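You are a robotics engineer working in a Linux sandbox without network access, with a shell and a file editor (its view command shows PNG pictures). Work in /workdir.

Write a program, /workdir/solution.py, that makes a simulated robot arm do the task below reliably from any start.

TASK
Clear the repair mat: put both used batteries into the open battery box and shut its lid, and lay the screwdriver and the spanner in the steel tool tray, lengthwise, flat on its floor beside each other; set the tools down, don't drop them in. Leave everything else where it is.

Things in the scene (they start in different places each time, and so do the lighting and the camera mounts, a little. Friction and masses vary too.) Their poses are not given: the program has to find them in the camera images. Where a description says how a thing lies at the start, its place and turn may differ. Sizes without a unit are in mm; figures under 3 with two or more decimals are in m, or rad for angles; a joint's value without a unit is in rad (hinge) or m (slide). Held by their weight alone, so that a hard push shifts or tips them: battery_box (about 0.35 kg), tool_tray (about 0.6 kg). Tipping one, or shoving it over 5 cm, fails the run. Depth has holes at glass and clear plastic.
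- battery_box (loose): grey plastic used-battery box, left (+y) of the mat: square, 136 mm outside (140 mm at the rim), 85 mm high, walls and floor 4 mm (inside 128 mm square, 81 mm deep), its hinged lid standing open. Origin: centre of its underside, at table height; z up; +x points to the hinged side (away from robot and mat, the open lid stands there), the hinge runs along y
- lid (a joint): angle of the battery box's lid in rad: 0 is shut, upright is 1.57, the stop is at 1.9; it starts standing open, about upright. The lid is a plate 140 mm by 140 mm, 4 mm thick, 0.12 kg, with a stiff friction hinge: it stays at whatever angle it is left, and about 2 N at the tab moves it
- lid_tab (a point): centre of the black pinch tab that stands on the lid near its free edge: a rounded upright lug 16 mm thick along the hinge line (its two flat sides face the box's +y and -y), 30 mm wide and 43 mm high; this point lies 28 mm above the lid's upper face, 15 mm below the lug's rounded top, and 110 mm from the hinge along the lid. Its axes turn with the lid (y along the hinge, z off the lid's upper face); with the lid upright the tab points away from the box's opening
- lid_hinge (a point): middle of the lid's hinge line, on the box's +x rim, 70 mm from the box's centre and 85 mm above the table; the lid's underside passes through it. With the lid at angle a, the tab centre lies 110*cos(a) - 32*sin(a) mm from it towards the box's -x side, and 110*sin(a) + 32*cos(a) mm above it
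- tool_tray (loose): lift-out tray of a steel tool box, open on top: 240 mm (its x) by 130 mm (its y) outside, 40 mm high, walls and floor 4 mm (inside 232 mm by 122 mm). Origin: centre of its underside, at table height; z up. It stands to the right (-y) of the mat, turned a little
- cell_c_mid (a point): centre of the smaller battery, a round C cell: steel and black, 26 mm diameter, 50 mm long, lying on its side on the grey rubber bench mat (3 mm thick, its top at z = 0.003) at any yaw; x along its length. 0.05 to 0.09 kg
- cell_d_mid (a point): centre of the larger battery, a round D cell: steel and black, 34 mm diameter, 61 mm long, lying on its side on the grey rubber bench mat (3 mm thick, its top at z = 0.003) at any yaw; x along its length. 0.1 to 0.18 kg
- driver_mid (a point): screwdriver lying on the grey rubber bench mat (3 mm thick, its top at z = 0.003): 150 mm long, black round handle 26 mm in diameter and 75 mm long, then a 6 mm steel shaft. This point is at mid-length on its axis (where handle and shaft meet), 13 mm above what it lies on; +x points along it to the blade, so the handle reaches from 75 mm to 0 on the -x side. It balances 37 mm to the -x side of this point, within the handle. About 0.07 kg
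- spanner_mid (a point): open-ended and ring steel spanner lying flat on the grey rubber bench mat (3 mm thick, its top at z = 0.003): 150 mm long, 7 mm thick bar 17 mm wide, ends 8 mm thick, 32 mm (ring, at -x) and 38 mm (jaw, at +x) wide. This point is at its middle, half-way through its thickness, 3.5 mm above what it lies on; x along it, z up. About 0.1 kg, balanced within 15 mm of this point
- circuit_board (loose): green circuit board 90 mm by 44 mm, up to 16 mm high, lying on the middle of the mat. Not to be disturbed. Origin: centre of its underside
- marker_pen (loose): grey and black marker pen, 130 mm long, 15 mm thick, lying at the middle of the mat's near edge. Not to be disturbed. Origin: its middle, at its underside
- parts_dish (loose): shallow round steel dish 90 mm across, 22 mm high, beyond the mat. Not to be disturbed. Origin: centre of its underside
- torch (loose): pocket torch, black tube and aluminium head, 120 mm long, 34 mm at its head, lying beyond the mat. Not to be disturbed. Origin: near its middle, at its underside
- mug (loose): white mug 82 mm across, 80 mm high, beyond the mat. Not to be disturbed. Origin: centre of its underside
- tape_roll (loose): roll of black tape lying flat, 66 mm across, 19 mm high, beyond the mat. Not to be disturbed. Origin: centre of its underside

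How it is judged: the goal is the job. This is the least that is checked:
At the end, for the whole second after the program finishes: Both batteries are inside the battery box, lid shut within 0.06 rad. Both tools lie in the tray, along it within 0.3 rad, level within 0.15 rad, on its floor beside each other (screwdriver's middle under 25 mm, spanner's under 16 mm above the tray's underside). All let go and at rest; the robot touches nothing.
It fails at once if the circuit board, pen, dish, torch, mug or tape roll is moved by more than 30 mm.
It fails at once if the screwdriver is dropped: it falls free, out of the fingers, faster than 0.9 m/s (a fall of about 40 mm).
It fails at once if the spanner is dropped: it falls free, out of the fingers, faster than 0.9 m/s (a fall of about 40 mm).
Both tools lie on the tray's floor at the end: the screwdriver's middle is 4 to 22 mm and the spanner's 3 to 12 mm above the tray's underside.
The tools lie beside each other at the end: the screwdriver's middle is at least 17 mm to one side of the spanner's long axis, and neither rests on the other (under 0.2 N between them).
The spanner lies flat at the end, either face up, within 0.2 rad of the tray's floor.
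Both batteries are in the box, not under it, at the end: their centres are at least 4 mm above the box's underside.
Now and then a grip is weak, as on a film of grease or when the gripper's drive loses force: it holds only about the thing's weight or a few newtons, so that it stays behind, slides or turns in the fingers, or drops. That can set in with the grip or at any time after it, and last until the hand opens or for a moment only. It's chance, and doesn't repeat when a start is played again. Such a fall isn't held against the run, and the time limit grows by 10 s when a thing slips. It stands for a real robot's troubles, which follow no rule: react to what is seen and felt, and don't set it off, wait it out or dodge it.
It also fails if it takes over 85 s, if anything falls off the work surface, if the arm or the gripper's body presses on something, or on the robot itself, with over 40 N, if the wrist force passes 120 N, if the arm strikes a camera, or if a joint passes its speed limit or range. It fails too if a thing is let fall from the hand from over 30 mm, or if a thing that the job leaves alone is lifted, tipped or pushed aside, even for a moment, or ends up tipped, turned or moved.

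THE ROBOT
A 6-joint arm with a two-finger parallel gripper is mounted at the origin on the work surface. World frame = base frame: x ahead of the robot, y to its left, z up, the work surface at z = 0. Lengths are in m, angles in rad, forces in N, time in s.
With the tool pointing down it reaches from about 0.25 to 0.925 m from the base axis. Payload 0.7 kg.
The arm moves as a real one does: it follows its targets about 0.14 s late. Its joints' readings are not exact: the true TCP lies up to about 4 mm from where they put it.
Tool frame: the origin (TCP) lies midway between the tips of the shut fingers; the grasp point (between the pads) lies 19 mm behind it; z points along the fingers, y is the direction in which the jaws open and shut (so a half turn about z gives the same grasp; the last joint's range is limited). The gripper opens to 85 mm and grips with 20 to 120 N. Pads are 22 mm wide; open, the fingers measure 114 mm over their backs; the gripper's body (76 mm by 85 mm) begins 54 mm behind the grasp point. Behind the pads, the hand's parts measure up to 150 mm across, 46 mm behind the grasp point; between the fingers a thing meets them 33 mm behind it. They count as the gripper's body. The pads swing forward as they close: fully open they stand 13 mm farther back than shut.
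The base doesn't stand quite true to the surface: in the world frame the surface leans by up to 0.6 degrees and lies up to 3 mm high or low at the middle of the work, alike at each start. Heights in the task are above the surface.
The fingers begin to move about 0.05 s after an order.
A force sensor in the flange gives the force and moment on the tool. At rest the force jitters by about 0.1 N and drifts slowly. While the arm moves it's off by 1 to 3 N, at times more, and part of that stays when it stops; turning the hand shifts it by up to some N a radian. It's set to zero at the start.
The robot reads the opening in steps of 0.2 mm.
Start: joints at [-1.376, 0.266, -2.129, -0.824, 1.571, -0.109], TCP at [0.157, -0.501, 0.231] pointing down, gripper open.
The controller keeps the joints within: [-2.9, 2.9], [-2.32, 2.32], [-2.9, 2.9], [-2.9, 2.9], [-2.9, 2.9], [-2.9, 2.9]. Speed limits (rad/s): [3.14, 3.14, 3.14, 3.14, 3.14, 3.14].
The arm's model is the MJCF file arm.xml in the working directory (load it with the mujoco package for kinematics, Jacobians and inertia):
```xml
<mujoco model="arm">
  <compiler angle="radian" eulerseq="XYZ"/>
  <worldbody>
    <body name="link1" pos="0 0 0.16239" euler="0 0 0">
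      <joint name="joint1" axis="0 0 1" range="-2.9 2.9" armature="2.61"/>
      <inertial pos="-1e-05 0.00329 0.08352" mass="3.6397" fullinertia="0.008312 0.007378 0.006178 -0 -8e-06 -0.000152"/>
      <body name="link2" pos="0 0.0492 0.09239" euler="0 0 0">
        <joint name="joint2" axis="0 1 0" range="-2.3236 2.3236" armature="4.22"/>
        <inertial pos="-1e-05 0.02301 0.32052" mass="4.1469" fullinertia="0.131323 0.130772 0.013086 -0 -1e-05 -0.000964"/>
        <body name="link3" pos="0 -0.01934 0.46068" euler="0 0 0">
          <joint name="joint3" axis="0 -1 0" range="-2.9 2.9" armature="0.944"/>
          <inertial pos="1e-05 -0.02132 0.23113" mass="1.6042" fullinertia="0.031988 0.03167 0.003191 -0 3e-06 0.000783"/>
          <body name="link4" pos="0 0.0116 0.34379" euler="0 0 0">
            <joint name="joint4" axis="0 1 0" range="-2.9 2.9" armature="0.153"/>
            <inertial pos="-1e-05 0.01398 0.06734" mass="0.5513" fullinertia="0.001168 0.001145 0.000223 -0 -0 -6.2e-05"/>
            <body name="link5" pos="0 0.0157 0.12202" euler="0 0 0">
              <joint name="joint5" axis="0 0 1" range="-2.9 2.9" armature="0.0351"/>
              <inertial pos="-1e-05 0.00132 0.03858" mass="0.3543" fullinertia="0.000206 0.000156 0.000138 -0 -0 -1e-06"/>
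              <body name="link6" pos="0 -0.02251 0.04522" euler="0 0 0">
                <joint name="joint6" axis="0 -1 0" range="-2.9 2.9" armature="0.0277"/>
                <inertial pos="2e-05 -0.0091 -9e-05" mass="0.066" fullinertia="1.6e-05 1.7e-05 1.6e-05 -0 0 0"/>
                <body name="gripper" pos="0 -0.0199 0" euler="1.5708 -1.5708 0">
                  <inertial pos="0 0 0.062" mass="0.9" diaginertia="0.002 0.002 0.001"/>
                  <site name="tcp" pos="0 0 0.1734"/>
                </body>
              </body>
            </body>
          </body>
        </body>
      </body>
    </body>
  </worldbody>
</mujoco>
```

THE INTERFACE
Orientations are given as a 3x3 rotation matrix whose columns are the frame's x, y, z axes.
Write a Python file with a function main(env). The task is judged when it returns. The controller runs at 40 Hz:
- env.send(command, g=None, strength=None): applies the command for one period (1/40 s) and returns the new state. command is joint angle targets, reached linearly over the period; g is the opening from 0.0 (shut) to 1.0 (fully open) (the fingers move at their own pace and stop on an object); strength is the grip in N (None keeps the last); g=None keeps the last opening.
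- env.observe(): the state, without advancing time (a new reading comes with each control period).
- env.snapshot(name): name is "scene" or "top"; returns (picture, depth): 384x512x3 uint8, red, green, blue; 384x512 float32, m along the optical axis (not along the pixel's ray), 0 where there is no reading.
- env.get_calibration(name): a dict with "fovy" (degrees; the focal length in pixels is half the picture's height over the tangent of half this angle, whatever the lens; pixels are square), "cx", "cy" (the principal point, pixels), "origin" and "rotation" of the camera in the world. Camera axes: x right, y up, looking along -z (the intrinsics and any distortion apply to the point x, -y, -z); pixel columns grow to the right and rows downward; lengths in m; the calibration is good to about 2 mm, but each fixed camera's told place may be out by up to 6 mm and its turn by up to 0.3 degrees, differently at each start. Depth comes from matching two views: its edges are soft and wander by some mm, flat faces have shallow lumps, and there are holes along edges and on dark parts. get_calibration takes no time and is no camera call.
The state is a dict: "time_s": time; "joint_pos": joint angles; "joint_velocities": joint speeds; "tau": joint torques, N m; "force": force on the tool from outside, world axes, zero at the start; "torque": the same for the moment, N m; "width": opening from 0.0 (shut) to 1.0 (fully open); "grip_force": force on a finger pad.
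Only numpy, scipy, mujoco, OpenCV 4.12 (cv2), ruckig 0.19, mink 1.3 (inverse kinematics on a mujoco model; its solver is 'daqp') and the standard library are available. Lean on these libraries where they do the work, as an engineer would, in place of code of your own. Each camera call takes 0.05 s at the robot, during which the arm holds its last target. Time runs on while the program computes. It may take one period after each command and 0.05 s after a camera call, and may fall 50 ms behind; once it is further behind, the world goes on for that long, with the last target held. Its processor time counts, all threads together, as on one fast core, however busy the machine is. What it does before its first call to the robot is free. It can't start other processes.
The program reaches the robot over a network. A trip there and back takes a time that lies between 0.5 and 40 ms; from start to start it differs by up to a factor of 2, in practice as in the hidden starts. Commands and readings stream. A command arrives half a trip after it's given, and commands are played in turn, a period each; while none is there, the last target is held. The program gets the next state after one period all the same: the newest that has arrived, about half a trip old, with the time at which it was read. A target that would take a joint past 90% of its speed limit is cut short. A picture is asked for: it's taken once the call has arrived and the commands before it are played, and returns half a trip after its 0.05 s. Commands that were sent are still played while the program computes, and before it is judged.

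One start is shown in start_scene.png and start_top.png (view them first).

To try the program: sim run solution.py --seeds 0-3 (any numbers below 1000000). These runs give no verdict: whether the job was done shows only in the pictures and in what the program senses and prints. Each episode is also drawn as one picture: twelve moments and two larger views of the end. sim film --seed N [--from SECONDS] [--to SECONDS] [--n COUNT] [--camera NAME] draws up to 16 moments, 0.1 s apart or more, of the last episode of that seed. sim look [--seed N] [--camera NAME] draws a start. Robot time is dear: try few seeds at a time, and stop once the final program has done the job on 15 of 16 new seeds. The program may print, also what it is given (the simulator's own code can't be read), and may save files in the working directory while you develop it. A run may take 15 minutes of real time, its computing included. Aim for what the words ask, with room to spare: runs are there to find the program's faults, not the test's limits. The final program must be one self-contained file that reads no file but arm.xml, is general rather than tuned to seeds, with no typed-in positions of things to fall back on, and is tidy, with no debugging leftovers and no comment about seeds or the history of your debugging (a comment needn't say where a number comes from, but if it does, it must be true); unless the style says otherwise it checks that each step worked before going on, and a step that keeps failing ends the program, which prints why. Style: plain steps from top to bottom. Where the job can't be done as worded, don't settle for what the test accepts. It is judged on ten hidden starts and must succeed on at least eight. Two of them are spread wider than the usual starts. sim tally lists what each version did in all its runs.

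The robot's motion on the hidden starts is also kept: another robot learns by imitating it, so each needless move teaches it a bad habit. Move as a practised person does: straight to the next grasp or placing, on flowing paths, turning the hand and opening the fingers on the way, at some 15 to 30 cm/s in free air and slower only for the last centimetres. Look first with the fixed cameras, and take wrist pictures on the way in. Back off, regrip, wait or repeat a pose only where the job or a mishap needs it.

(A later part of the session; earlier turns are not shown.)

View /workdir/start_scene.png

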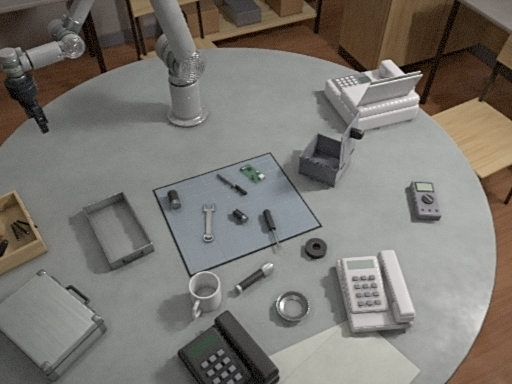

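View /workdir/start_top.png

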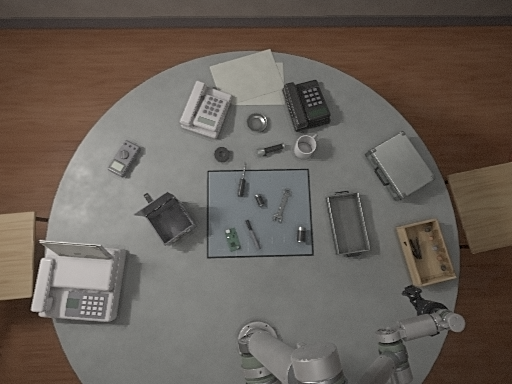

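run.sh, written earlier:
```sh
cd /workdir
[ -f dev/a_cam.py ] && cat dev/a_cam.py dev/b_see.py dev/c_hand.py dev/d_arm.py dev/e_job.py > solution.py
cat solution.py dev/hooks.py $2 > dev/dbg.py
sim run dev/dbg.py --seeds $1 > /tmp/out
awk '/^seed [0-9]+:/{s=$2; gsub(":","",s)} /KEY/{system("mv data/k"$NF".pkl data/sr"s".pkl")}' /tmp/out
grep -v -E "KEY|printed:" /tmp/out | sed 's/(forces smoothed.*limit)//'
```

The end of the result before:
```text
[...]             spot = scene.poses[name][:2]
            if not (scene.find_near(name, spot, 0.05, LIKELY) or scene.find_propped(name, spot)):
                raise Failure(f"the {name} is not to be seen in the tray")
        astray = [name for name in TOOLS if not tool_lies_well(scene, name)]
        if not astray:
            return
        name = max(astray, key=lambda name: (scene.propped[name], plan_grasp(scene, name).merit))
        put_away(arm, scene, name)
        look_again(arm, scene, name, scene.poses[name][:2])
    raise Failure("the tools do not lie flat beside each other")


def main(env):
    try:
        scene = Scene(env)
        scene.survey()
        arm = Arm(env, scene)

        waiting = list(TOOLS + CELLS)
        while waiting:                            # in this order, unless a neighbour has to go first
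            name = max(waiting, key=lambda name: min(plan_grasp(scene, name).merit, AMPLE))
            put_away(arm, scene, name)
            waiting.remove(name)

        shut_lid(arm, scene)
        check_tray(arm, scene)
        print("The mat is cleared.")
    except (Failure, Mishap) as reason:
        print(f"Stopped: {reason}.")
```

```bash
cd /workdir; PYTHONPATH=dev python - <<'E'
from ed import *
rep('''        self.joints, self.hand = self.inverse(hand, self.joints), np.array(hand)
''','''        self.joints = self.inverse(hand, self.joints)
        self.step, self.hand = hand - self.hand, np.array(hand)
''')
rep('''            step = hand - self.hand
            self.send(hand)
            self.check_grip(step)''','''            self.send(hand)
            self.check_grip()''')
rep("step[Z] > 0.5 * np.linalg.norm(step[:3])","self.step[Z] > 0.5 * np.linalg.norm(self.step[:3])")
rep("def check_grip(self, step):","def check_grip(self):")
rep('''                    for share in np.linspace(0.8, 0, 5):
                        self.send(np.r_[self.hand[:2] + share * step[:2], self.hand[Z:]])''','''                    for _ in range(5):
                        self.send(np.r_[self.hand[:2] + 0.7 * self.step[:2], self.hand[Z:]])''')
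rep('''            return np.linalg.norm(off) < 0.06 and self.jolt()''','''            arriving = self.step[Z] < -1e-6 and np.linalg.norm(off) < 0.06
            return arriving and self.jolt()''')
rep("        self.last_held = None  ","        self.step = np.zeros(6)                   # the latest change of self.hand\n        self.last_held = None  ")
rep("# the true TCP's offset from where the joints put it","# about how far the true TCP lies from where the joints put it")
rep('''    styles = [(0, 0, 0, across, shift, 0.12 * abs(shift)) for shift in shifts]''','''    # Each style is (turn, skew, roll, thickness gripped, shift along the thing, cost).
    styles = [(0, 0, 0, across, shift, 0.12 * abs(shift)) for shift in shifts]''')
rep('''    def hold(self''','''    def wait(self''')
import ed; ed.s=ed.s.replace('.hold(','.wait(')
save()
E
sed -i 's/lambda r,a,s,n,xy:print(_t(),.refind/lambda r,a,s,n,xy,*k:print(_t(),'"'"'refind/' dev/hooks.py
grep -n -E "DBG|MG|seed|print" solution.py; awk 'length>120' solution.py | wc -l; sed -n '/^# -* finding/,/^def setback/p' solution.py;  bash dev/run.sh 11 dev/drop.py; bash dev/run.sh 100-105
```

```text
257:        """Signed distance from points in the thing's frame to its footprint."""
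1007:            print(f"{name}: {mishap}")
1030:        print(f"lid: {mishap}")
1079:        print("The mat is cleared.")
1081:        print(f"Stopped: {reason}.")
1
# ---------------------------------------------------------------- finding things

class Shape:
    """A thing's look from above, drawn at 1 mm a pixel: its relief and its outline.

    parts are (x from, x to, half width, height); outline_z is the height at which the outline shows,
    period the turn after which it looks the same, and balance the x at which it balances.
    """

    def __init__(self, parts, outline_z, period, relief_weight, rounded=False, cutouts=(), margin=0.010,
                 balance=0.0):
        self.parts, self.outline_z, self.period = parts, outline_z, period
        self.height, self.balance = parts[0][3], balance
        self.radius = round(max(np.hypot(max(-p[0], p[1]), p[2]) for p in parts) + margin + 0.004, 3)
        axis = np.linspace(-self.radius, self.radius, round(2000 * self.radius) + 1)
        grid = lattice(axis, axis)
        relief, distance = np.zeros(grid.shape[:2]), np.ones(grid.shape[:2])
        for start, end, half, height in parts:
            d = block_distance(grid, [(start + end) / 2, 0], [(end - start) / 2, half])
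            sag = half - np.sqrt(np.maximum(half ** 2 - grid[..., 1] ** 2, 0)) if rounded else 0
            relief, distance = np.maximum(relief, (d < 1e-6) * (height - sag)), np.minimum(distance, d)
        for start, end, half in cutouts:
            d = block_distance(grid, [(start + end) / 2, 0], [(end - start) / 2, half])
            relief, distance = relief * (d > -1e-6), np.maximum(distance, -d)
        relief, near = blur(relief, 3.5), distance < margin
        gx, gy = np.gradient(blur(distance < 1e-6, 1.5))
        outline = (gx + 1j * gy) ** 2
        # Correlated with (height, height squared), these give 1 - the relief's relative squared error.
        fit = np.dstack([2 * relief * near, -1.0 * near]) * relief_weight / np.sum(relief ** 2)
        outline = np.dstack([outline.real, outline.imag]) / np.abs(outline).sum()
        self.template = np.dstack([fit, outline]).astype(np.float32)

    def turned(self, yaws, step):
        """The template at each yaw, at a given pixel size."""
        n, scale = int(self.radius / step), step * 1000
        smooth = blur(self.template, 0.4 * scale) * scale ** 2
        for yaw in yaws:
            turn = scale * np.array([[np.cos(yaw), -np.sin(yaw)], [np.sin(yaw), np.cos(yaw)]])
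            t = cv2.warpAffine(smooth, np.c_[turn, len(smooth) // 2 - turn @ [n, n]], (2 * n + 1,) * 2,
                               flags=cv2.INTER_LINEAR | cv2.WARP_INVERSE_MAP)
            t.view(np.complex64)[..., 1] *= np.exp(2j * yaw)
            yield t

    def distance(self, xy):
        """Signed distance from points in the thing's frame to its footprint."""
        return np.min([block_distance(xy, [(start + end) / 2, 0], [(end - start) / 2, half])
                       for start, end, half, _ in self.parts], axis=0)

    def points(self, pose, floor):
        """Points spread over the thing's top."""
        tops = [lattice(np.linspace(start, end, int((end - start) / 0.003) + 2), np.linspace(-half, half, 7),
                        [floor + height]).reshape(-1, 3) for start, end, half, height in self.parts]
        return from_frame(pose, np.concatenate(tops))


SHAPES = {
    "tray": Shape([(-0.12, 0.12, 0.065, 0.05)], TRAY_RIM, np.pi, 0.4, cutouts=[(-0.116, 0.116, 0.061)], margin=0.02),
    "box": Shape([(-0.07, 0.07, 0.07, 0.085)], BOX_RIM, np.pi / 2, 0.4, cutouts=[(-0.064, 0.064, 0.064)], margin=0.02),
    "D cell": Shape([(-0.0305, 0.0305, 0.017, 0.034)], 0.017, np.pi, 2, rounded=True),
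    "screwdriver": Shape([(-0.075, 0, 0.013, 0.026), (0, 0.075, 0.003, 0.016)], 0.013, 2 * np.pi, 1,
                         rounded=True, balance=-0.037),
    "C cell": Shape([(-0.025, 0.025, 0.013, 0.026)], 0.013, np.pi, 2, rounded=True),
    "pen": Shape([(-0.065, 0.065, 0.0075, 0.015)], 0.0075, np.pi, 1, rounded=True),
    "spanner": Shape([(-0.075, 0.06, 0.0085, 0.007), (-0.071, -0.047, 0.012, 0.008), (-0.066, -0.052, 0.016, 0.008),
                      (0.045, 0.075, 0.019, 0.008)], 0.005, 2 * np.pi, 0.3,
                     cutouts=[(-0.068, -0.052, 0.007), (0.058, 0.08, 0.009)]),
    "board": Shape([(-0.045, 0.045, 0.022, 0.008)], 0.002, np.pi, 0.3),
}
# The score from which a match is sure, and the share of it that will do when the thing must be there.
SURE_SCORE = {"tray": 0.55, "box": 0.45, "D cell": 2.0, "screwdriver": 1.2, "C cell": 1.85, "pen": 1.15,
              "spanner": 0.44, "board": 0.62}
LIKELY = 0.85
MAP_STEP, MAP_CORNER, MAP_SIZE = 0.002, np.array([-0.3, -0.9]), (700, 900)


def to_map(points, weights=None):
    """A map of the table that sums the points, or their weights, in each of its squares."""
    index = np.rint((points[:, :2] - MAP_CORNER) / MAP_STEP).astype(int)
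    squares = np.ravel_multi_index(index.T, MAP_SIZE, mode="clip")
    return np.bincount(squares, weights, np.prod(MAP_SIZE)).reshape(MAP_SIZE)


def on_map(table_map, xy):
    return sample(table_map, (xy - MAP_CORNER)[..., ::-1] / MAP_STEP)


class Scene:
    """What is known of the table: the latest views, and the poses of the things found so far."""

    def __init__(self, env):
        self.env, self.cameras = env, [Camera(env, "top"), Camera(env, "scene")]
        for camera in self.cameras:
            camera.look()
        self.level, self.origin, corners = calibrate(self.cameras)
        side = corners[1] - corners[0]
        self.mat = np.r_[corners.mean(0), np.arctan2(side[1], side[0])]
        self.mat_half = np.linalg.norm([side, corners[2] - corners[1]], axis=1) / 2
        self.mat_low, self.mat_high = corners.min(0), corners.max(0)
        self.poses, self.propped, self.lid = {}, {}, None
        self.clutter, self.clutter_map = np.zeros((0, 3)), np.zeros(MAP_SIZE, np.float32)
        self.fuse()

    def look(self):
        for camera in self.cameras:
            camera.look()
        self.fuse()

    def wait_until_still(self):
        """Watch, for some seconds at most, until nothing rolls any more."""
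        frames = []
        for _ in range(80):
            frames = frames[-3:] + [blur(self.env.snapshot("scene")[0].mean(-1), 1.2)]
            if len(frames) == 4 and np.abs(frames[-1] - frames[0]).max() < 14:
                return

    def fuse(self):
        """Merge both cameras' depth into one cloud and one height map."""
        clouds = []
        for camera in self.cameras:
            cloud = camera.cloud()
            colour = np.log(camera.colour + 10)
            blue = colour[..., 2] + colour[..., 1] - 2 * colour[..., 0]
            camera.layers = np.float32(np.dstack([camera.grey, blur(blue, 0.6), cloud[..., 2] * camera.valid]))
            clouds.append(cloud[camera.valid & (cloud[..., 2] > -0.02)])
        self.cloud = np.concatenate([p[~other.sees_through(p)] for p, other in zip(clouds, self.cameras[::-1])])
        p = self.cloud[self.cloud[:, 2] < 0.1]
        self.relief = blur(to_map(p, p[:, 2]), 1) / (blur(to_map(p), 1) + 1e-3)

    def inside(self, name, xy, margin=0.0):
        half = TRAY_HALF if name == "tray" else BOX_HALF
        return np.all(np.abs(to_frame(self.poses[name], xy)) < half + margin, axis=-1)

    def floor(self, xy):
        """The height of what a thing at xy lies on."""
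        floor = MAT_TOP * np.all(np.abs(to_frame(self.mat, xy)) < self.mat_half, axis=-1)
        for name in set(CONTAINERS) & set(self.poses):
            floor = np.maximum(floor, FLOOR * self.inside(name, xy))
        return floor

    def open_ground(self, xy):
        """Where a thing can lie: off the clutter and the containers' walls."""
        ground = on_map(self.clutter_map, xy) < 0.05
        for name in CONTAINERS:
            ground &= self.inside(name, xy, -0.007) | ~self.inside(name, xy, 0.004)
        return ground

    def distance_to_others(self, name, xy):
        """The distance from each xy to the nearest small thing other than the named one."""
        distance = np.ones(xy.shape[:-1])
        for other in set(self.poses) - {name, *CONTAINERS}:
            local = to_frame(self.poses[other], xy)
            near = (np.abs(local[..., 0]) < 0.09) & (np.abs(local[..., 1]) < 0.04)
            distance[near] = np.minimum(distance[near], SHAPES[other].distance(local[near]))
        return distance

    def edges(self, grid, z, step):
        """Edges seen on the plane at height z, as strength times exp(2i direction)."""
        points = np.dstack([grid, np.full(grid.shape[:2], z)])
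        total, views = 0, 0
        for camera in self.cameras:
            layers = sample(camera.layers, camera.project(points))
            gx, gy = np.gradient(layers[..., :2], step, axis=(0, 1))
            edge = ((gx + 1j * gy) ** 2).sum(-1)
            visible = layers[..., 2] < z + 0.03
            total, views = total + visible * edge / (np.abs(edge) + 20 ** 2), views + visible
        return total / np.maximum(views, 1.3)

    def match(self, name, low, high, step, yaws, z):
        """Scores of a thing's poses over a rectangle of the table: the places, the best yaw and score at each."""
        shape = SHAPES[name]
        n = int(shape.radius / step)
        grid = lattice(*[a + step * np.arange(-n, (b - a) / step + n + 1) for a, b in zip(low, high)])
        height = np.minimum(on_map(self.relief, grid) - self.floor(grid), shape.height + 0.008)
        edge = self.edges(grid, z, step)
        if name not in CONTAINERS:
            ground = self.open_ground(grid)
            height, edge = height * ground * (self.distance_to_others(name, grid) > 0.003), edge * ground
        maps = np.float32(np.dstack([height, height ** 2, edge.real, edge.imag]))
        scores = np.array([cv2.matchTemplate(maps, t, cv2.TM_CCORR) for t in shape.turned(yaws, step)])
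        return grid[n:-n, n:-n].reshape(-1, 2), yaws[scores.argmax(0).ravel()], scores.max(0).ravel()

    def locate(self, name, low, high):
        """Search a rectangle of the table for a thing, coarsely and then finely: its pose and score."""
        shape, container = SHAPES[name], name in CONTAINERS
        count = int(shape.period * shape.radius / 0.013) + 3
        places, yaws, scores = self.match(name, low, high, 0.006 if container else 0.004,
                                          np.arange(count) * shape.period / count, shape.outline_z + MAT_TOP)
        if not container:
            scores[self.distance_to_others(name, places) < 0.001] = -9
        found, best = [], scores.max()
        while len(found) < 3 and scores.max() > best - 0.1:
            k = scores.argmax()
            z = shape.outline_z + (0 if container else self.floor(places[k]))
            fine = self.match(name, places[k] - 0.007, places[k] + 0.007, 0.0015 if container else 0.001,
                              yaws[k] + np.linspace(-0.8, 0.8, 13) * shape.period / count, z)
            xy, yaw, score = [values[fine[2].argmax()] for values in fine]
            found.append((np.r_[xy, yaw], score))
            scores[np.linalg.norm(places - places[k], axis=1) < 0.03] = -np.inf
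        return max(found, key=lambda match: match[1])

    def find(self, name, low, high, share=1.0):
        """Record a thing's pose if it is seen lying within a rectangle of the table."""
        pose, score = self.locate(name, low, high)
        if score < share * SURE_SCORE[name]:
            return False
        old_yaw = self.poses.get(name, pose)[2]
        self.put(name, np.r_[pose[:2], old_yaw + wrap(pose[2] - old_yaw, SHAPES[name].period)])
        return True

    def find_near(self, name, xy, radius, share=1.0):
        return self.find(name, xy - radius, xy + radius, share)

    def find_propped(self, name, xy):
        """Find a thing that does not lie flat: it matches poorly, or only shows as a lump."""
        if self.find_lump(name, xy):
            return True
        found = self.find_near(name, xy, 0.12, 0.65 if name in TOOLS else 0.78)
        if found:
            self.propped[name] = 0.001
        return found

    def find_lump(self, name, xy):
        """Take the largest lump near xy that nothing else explains to be the named thing."""
        grid = lattice(*[a + np.arange(-0.2, 0.2, MAP_STEP) for a in xy])
        height = on_map(self.relief, grid) - self.floor(grid)
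        lumps = (height > 0.008) & self.open_ground(grid) & ~self.inside("box", grid, 0.02)
        lumps &= self.inside("tray", grid, -0.012) | ~self.inside("tray", grid, [0.02, 0.012])
        for other in set(self.poses) - {name, *CONTAINERS}:
            beside = SHAPES[other].distance(to_frame(self.poses[other], grid)) > 0.005
            lumps &= beside | (height > SHAPES[other].height + 0.008)
        lumps = cv2.morphologyEx(np.uint8(lumps), cv2.MORPH_OPEN, np.ones((3, 3)))
        labels = cv2.connectedComponents(cv2.dilate(lumps, np.ones((21, 21))))[1][lumps > 0]
        sizes = np.bincount(labels, minlength=1)
        if sizes.max() < 100:
            return False
        points, tops = grid[lumps > 0][labels == sizes.argmax()], height[lumps > 0][labels == sizes.argmax()]
        axis = np.linalg.eigh(np.cov(points.T))[1][:, 1]
        along = (points - points.mean(0)) @ axis
        axis *= np.sign(np.sum(along ** 3))       # towards the thin end
        shape, pose = SHAPES[name], np.r_[points.mean(0), np.arctan2(axis[1], axis[0])]
        top = np.percentile(tops - np.polyfit(along, tops, 1)[0] * along, 80)
        self.put(name, np.r_[from_frame(pose, [-shape.balance, 0]), pose[2]], max(top - shape.height - 0.003, 0.001))
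        return True

    def put(self, name, pose, propped=0.0):
        self.poses[name], self.propped[name] = pose, propped

    def underside(self, name):
        """The height of a thing's underside where it balances."""
        return self.floor(from_frame(self.poses[name], [SHAPES[name].balance, 0])) + self.propped[name]

    def lid_angle(self, box):
        """The lid's angle if the box has this pose, and how many points lie on the lid then."""
        p = to_frame(box, self.cloud[self.cloud[:, 2] > BOX_RIM - 0.01]) - [HINGE_X, 0, BOX_RIM]
        reach = np.hypot(p[:, 0], p[:, 2])
        p = p[(np.abs(np.abs(p[:, 1]) - 0.036) < 0.019) & (reach > 0.04) & (reach < 0.125)]
        angles = np.arange(-0.1, 2, 0.01)
        off = np.outer(p[:, 0], np.sin(angles)) + np.outer(p[:, 2], np.cos(angles)) - WALL / 2
        votes = np.exp(-(off / 0.005) ** 2).sum(0)
        return angles[votes.argmax()], votes.max()

    def survey(self):
        """Find the tray right of the mat, the box left of it, the six things on it and the clutter round it."""
        (x0, y0), (x1, y1) = self.mat_low, self.mat_high
        beside = {"tray": ((x0 - 0.17, y0 - 0.38), (x1 + 0.05, y0)), "box": ((x0 - 0.17, y1), (x1 + 0.05, y1 + 0.38))}
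        for name in SHAPES:
            seen = self.find(name, *beside.get(name, (self.mat_low - 0.03, self.mat_high + 0.03)), LIKELY)
            if not seen and name not in ("pen", "board"):
                raise Failure(f"the {name} was not found")
        self.poses["box"] = max((self.poses["box"] + [0, 0, k * np.pi / 2] for k in range(-2, 2)),
                                key=lambda box: self.lid_angle(box)[1])
        self.lid = self.lid_angle(self.poses["box"])[0]
        p = self.cloud[(self.cloud[:, 2] > 0.013) & (self.cloud[:, 2] < 0.15)]
        p = p[(self.floor(p[:, :2]) == 0) & ~self.inside("tray", p[:, :2], 0.02) & ~self.inside("box", p[:, :2], 0.03)]
        for name in TOOLS + CELLS:
            p = p[SHAPES[name].distance(to_frame(self.poses[name], p[:, :2])) > 0.015]
        self.clutter = p
        self.clutter_map = blur(to_map(p), 2)

# ---------------------------------------------------------------- the hand's shape

# A hand pose is an array of the TCP's place, the hand's yaw, its roll about its own x, and its opening.
X, Y, Z, YAW, ROLL, OPENING = range(6)


def asked_rotation(hand):
    c, s, cr, sr = np.cos(hand[YAW]), np.sin(hand[YAW]), np.cos(hand[ROLL]), np.sin(hand[ROLL])
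    return np.array([[c, -s, 0], [s, c, 0], [0, 0, 1]]) @ [[1, 0, 0], [0, -cr, sr], [0, -sr, -cr]]


def fold_margin(hand):
    """How much nearer to the shoulder the fourth joint may come before the arm is folded too tightly."""
    fingers = asked_rotation(hand)[:, 2]
    wrist = hand[:3] - 0.193 * fingers
    reach = np.hypot(*wrist[:2])
    slope = np.arctan2(fingers[:2] @ wrist[:2] / reach, -fingers[2])
    out, below = reach - 0.005 - 0.167 * np.cos(slope), 0.255 - wrist[2] + 0.167 * np.sin(slope)
    return np.hypot(out, min(below, 0.06)) - 0.6 * max(below - 0.06, 0) - 0.185


def outward_lean(hand):
    """The rotation vector by which the hand must lean away from the base to reach a place close to it."""
    return np.clip(-5 * fold_margin(hand), 0, 0.7) * np.array([-hand[Y], hand[X], 0]) / np.hypot(*hand[:2])


def hand_rotation(hand):
    return cv2.Rodrigues(outward_lean(hand))[0] @ asked_rotation(hand)


def setback(opening):
seed 11: stopped at 40.77 s: the arm or the gripper's body pressed on something with over 40 N (arm forearm on lid_c0) (40.77 s, 4.52 s of it while the program computed)
  peaks : {'wrist_N': 20.74, 'joint_speed': 0.53}
    5.8 grip 23.2 50N dz 0.9; 7.6 FORCED DROP [ 0.3756 -0.1231  0.1045]
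    screwdriver: it slipped out of the fingers
    11.3 refind z 0.15 [ 0.3768 -0.1058] [ 0.4168 -0.1758  5.9736]
    13.0 grip 23.6 49N dz 1.1; 15.5 touch -0.0; 15.7 screwdriver done
    18.5 touch 0.1; 18.9 grip 15.0 52N dz -1.8; 22.0 touch -0.0; 22.1 spanner done
    25.0 grip 24.1 50N dz 0.8; 26.9 FORCED DROP [0.4253 0.2056 0.1225]
    C cell: it slipped out of the fingers
    37.2 refind z 0.2 [0.428  0.2005] [0.562  0.4875 2.626 ]
seed 11 drawn, picture: /workdir/pics/film_55_11.png
1 run
seed 100: ran (43.51 s, 3.82 s of it while the program computed)
  peaks : {'wrist_N': 31.09, 'joint_speed': 0.51}
    5.8 grip 23.2 50N dz 0.9; 10.1 touch -0.9; 10.3 screwdriver done
    13.0 touch 1.8; 13.4 grip 15.0 49N dz -0.9; 16.6 touch -1.2; 16.7 spanner done
    20.1 grip 24.1 50N dz 0.8; C cell: it slipped out of the fingers
    24.0 refind z 0.15 [0.6241 0.1003] [0.6261 0.0993 2.8033]
    25.5 grip 24.3 49N dz 1.0; 28.5 C cell done
    31.6 grip 32.3 51N dz 0.7; 35.3 D cell done
    40.0 touch 1.2; The mat is cleared.
    tray moved [-4. -2.] pen moved [-0. -1.] board moved [0. 0.] lid 1.38 -> 0.01
    spanner in tray [ 0. 26.] yaw 0.01 score 0.55 off [-0.4  0.1]
    screwdriver in tray [ 11. -24.] yaw 0.02 score 1.34 off [-2.2  0.1]
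seed 101: ran (35.27 s, 2.66 s of it while the program computed)
  peaks : {'wrist_N': 27.49, 'joint_speed': 0.53}
    5.5 grip 23.2 50N dz 0.7; 8.7 touch -0.7; 8.8 screwdriver done
    11.5 touch 0.4; 11.9 grip 15.0 50N dz -1.1; 14.9 touch -1.8; 15.1 spanner done
    18.1 grip 24.1 50N dz 0.9; 21.5 C cell done
    24.3 grip 32.3 50N dz 0.7; 27.1 D cell done
    31.9 touch 1.7; The mat is cleared.
    tray moved [0. 2.] pen moved [ 0. -0.] board moved [ 0. -0.] lid 1.52 -> 0.06
    spanner in tray [ -7. -29.] yaw -0.03 score 0.60 off [6.7 1.1]
    screwdriver in tray [11. 20.] yaw -0.00 score 1.53 off [1.2 2.3]
seed 102: ran (34.98 s, 2.51 s of it while the program computed)
  peaks : {'wrist_N': 19.15, 'joint_speed': 0.47}
    5.2 grip 22.9 50N dz 0.9; 8.3 touch 0.5; 8.5 screwdriver done
    11.3 touch -1.0; 11.7 grip 15.0 51N dz -1.7; 14.6 touch 0.3; 14.7 spanner done
    17.0 grip 24.1 51N dz 0.8; 21.1 C cell done
    23.8 grip 32.3 51N dz 0.7; 27.7 D cell done
    31.6 touch 0.4; The mat is cleared.
    tray moved [1. 0.] pen moved [0. 0.] board moved [0. 0.] lid 1.54 -> 0.06
    spanner in tray [ 0. 30.] yaw 0.01 score 0.63 off [0.1 3. ]
    screwdriver in tray [ 14. -20.] yaw 0.03 score 1.44 off [1.8 3. ]
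seed 103: ran (38.04 s, 2.57 s of it while the program computed)
  peaks : {'wrist_N': 25.71, 'joint_speed': 0.48}
    5.6 grip 23.2 50N dz 0.8; 9.2 touch -3.1; 9.3 screwdriver done
    12.8 touch -0.1; 13.2 grip 15.0 51N dz -1.7; 17.0 touch 0.2; 17.2 spanner done
    19.2 grip 24.1 50N dz 1.2; 23.9 C cell done
    26.8 grip 32.3 50N dz 0.9; 30.9 D cell done
    34.6 touch 0.7; The mat is cleared.
    tray moved [-2.  3.] pen moved [-1. -0.] board moved [ 0. -0.] lid 1.33 -> 0.05
    spanner in tray [ 1. 28.] yaw 0.00 score 0.59 off [1.2 1.2]
    screwdriver in tray [ 15. -19.] yaw 0.00 score 1.44 off [2.1 3.9]
seed 104: ran (37.22 s, 2.56 s of it while the program computed)
  peaks : {'wrist_N': 16.16, 'joint_speed': 0.48}
    5.9 grip 23.2 49N dz 0.8; 10.2 touch -1.4; 10.4 screwdriver done
    13.4 touch 0.8; 13.8 grip 15.0 50N dz -1.5; 17.2 touch -1.1; 17.4 spanner done
    19.9 grip 24.1 51N dz 0.9; 24.1 C cell done
    26.7 grip 32.3 50N dz 0.9; 30.1 touch 0.5; 30.2 D cell done
    34.0 touch 1.7; The mat is cleared.
    tray moved [0. 2.] pen moved [0. 0.] board moved [0. 0.] lid 1.47 -> 0.04
    spanner in tray [  0. -29.] yaw 0.06 score 0.62 off [-0.1  2.1]
    screwdriver in tray [ 8. 22.] yaw 0.00 score 1.54 off [4.  0.5]
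seed 105: ran (37.26 s, 2.58 s of it while the program computed)
  peaks : {'wrist_N': 21.0, 'joint_speed': 0.5}
    5.8 grip 23.2 50N dz 0.6; 9.6 touch -0.8; 9.8 screwdriver done
    12.8 touch -1.1; 13.2 grip 15.0 51N dz -1.9; 16.1 touch -0.4; 16.2 spanner done
    18.8 grip 24.1 50N dz 1.1; 22.9 C cell done
    26.0 grip 32.3 50N dz 0.9; 30.1 D cell done
    33.9 touch 1.9; The mat is cleared.
    tray moved [0. 0.] pen moved [-1.  0.] board moved [0. 0.] lid 1.50 -> 0.04
    spanner in tray [ 4. 25.] yaw -0.01 score 0.59 off [ 3.8 -2. ]
    screwdriver in tray [ 15. -23.] yaw -0.01 score 1.40 off [ 3.  -0.9]
seed 100 drawn, picture: /workdir/pics/film_61_100.png
seed 101 drawn, picture: /workdir/pics/film_61_101.png
seed 102 drawn, picture: /workdir/pics/film_61_102.png
seed 103 drawn, picture: /workdir/pics/film_61_103.png
seed 104 drawn, picture: /workdir/pics/film_61_104.png
seed 105 drawn, picture: /workdir/pics/film_61_105.png
6 run
```

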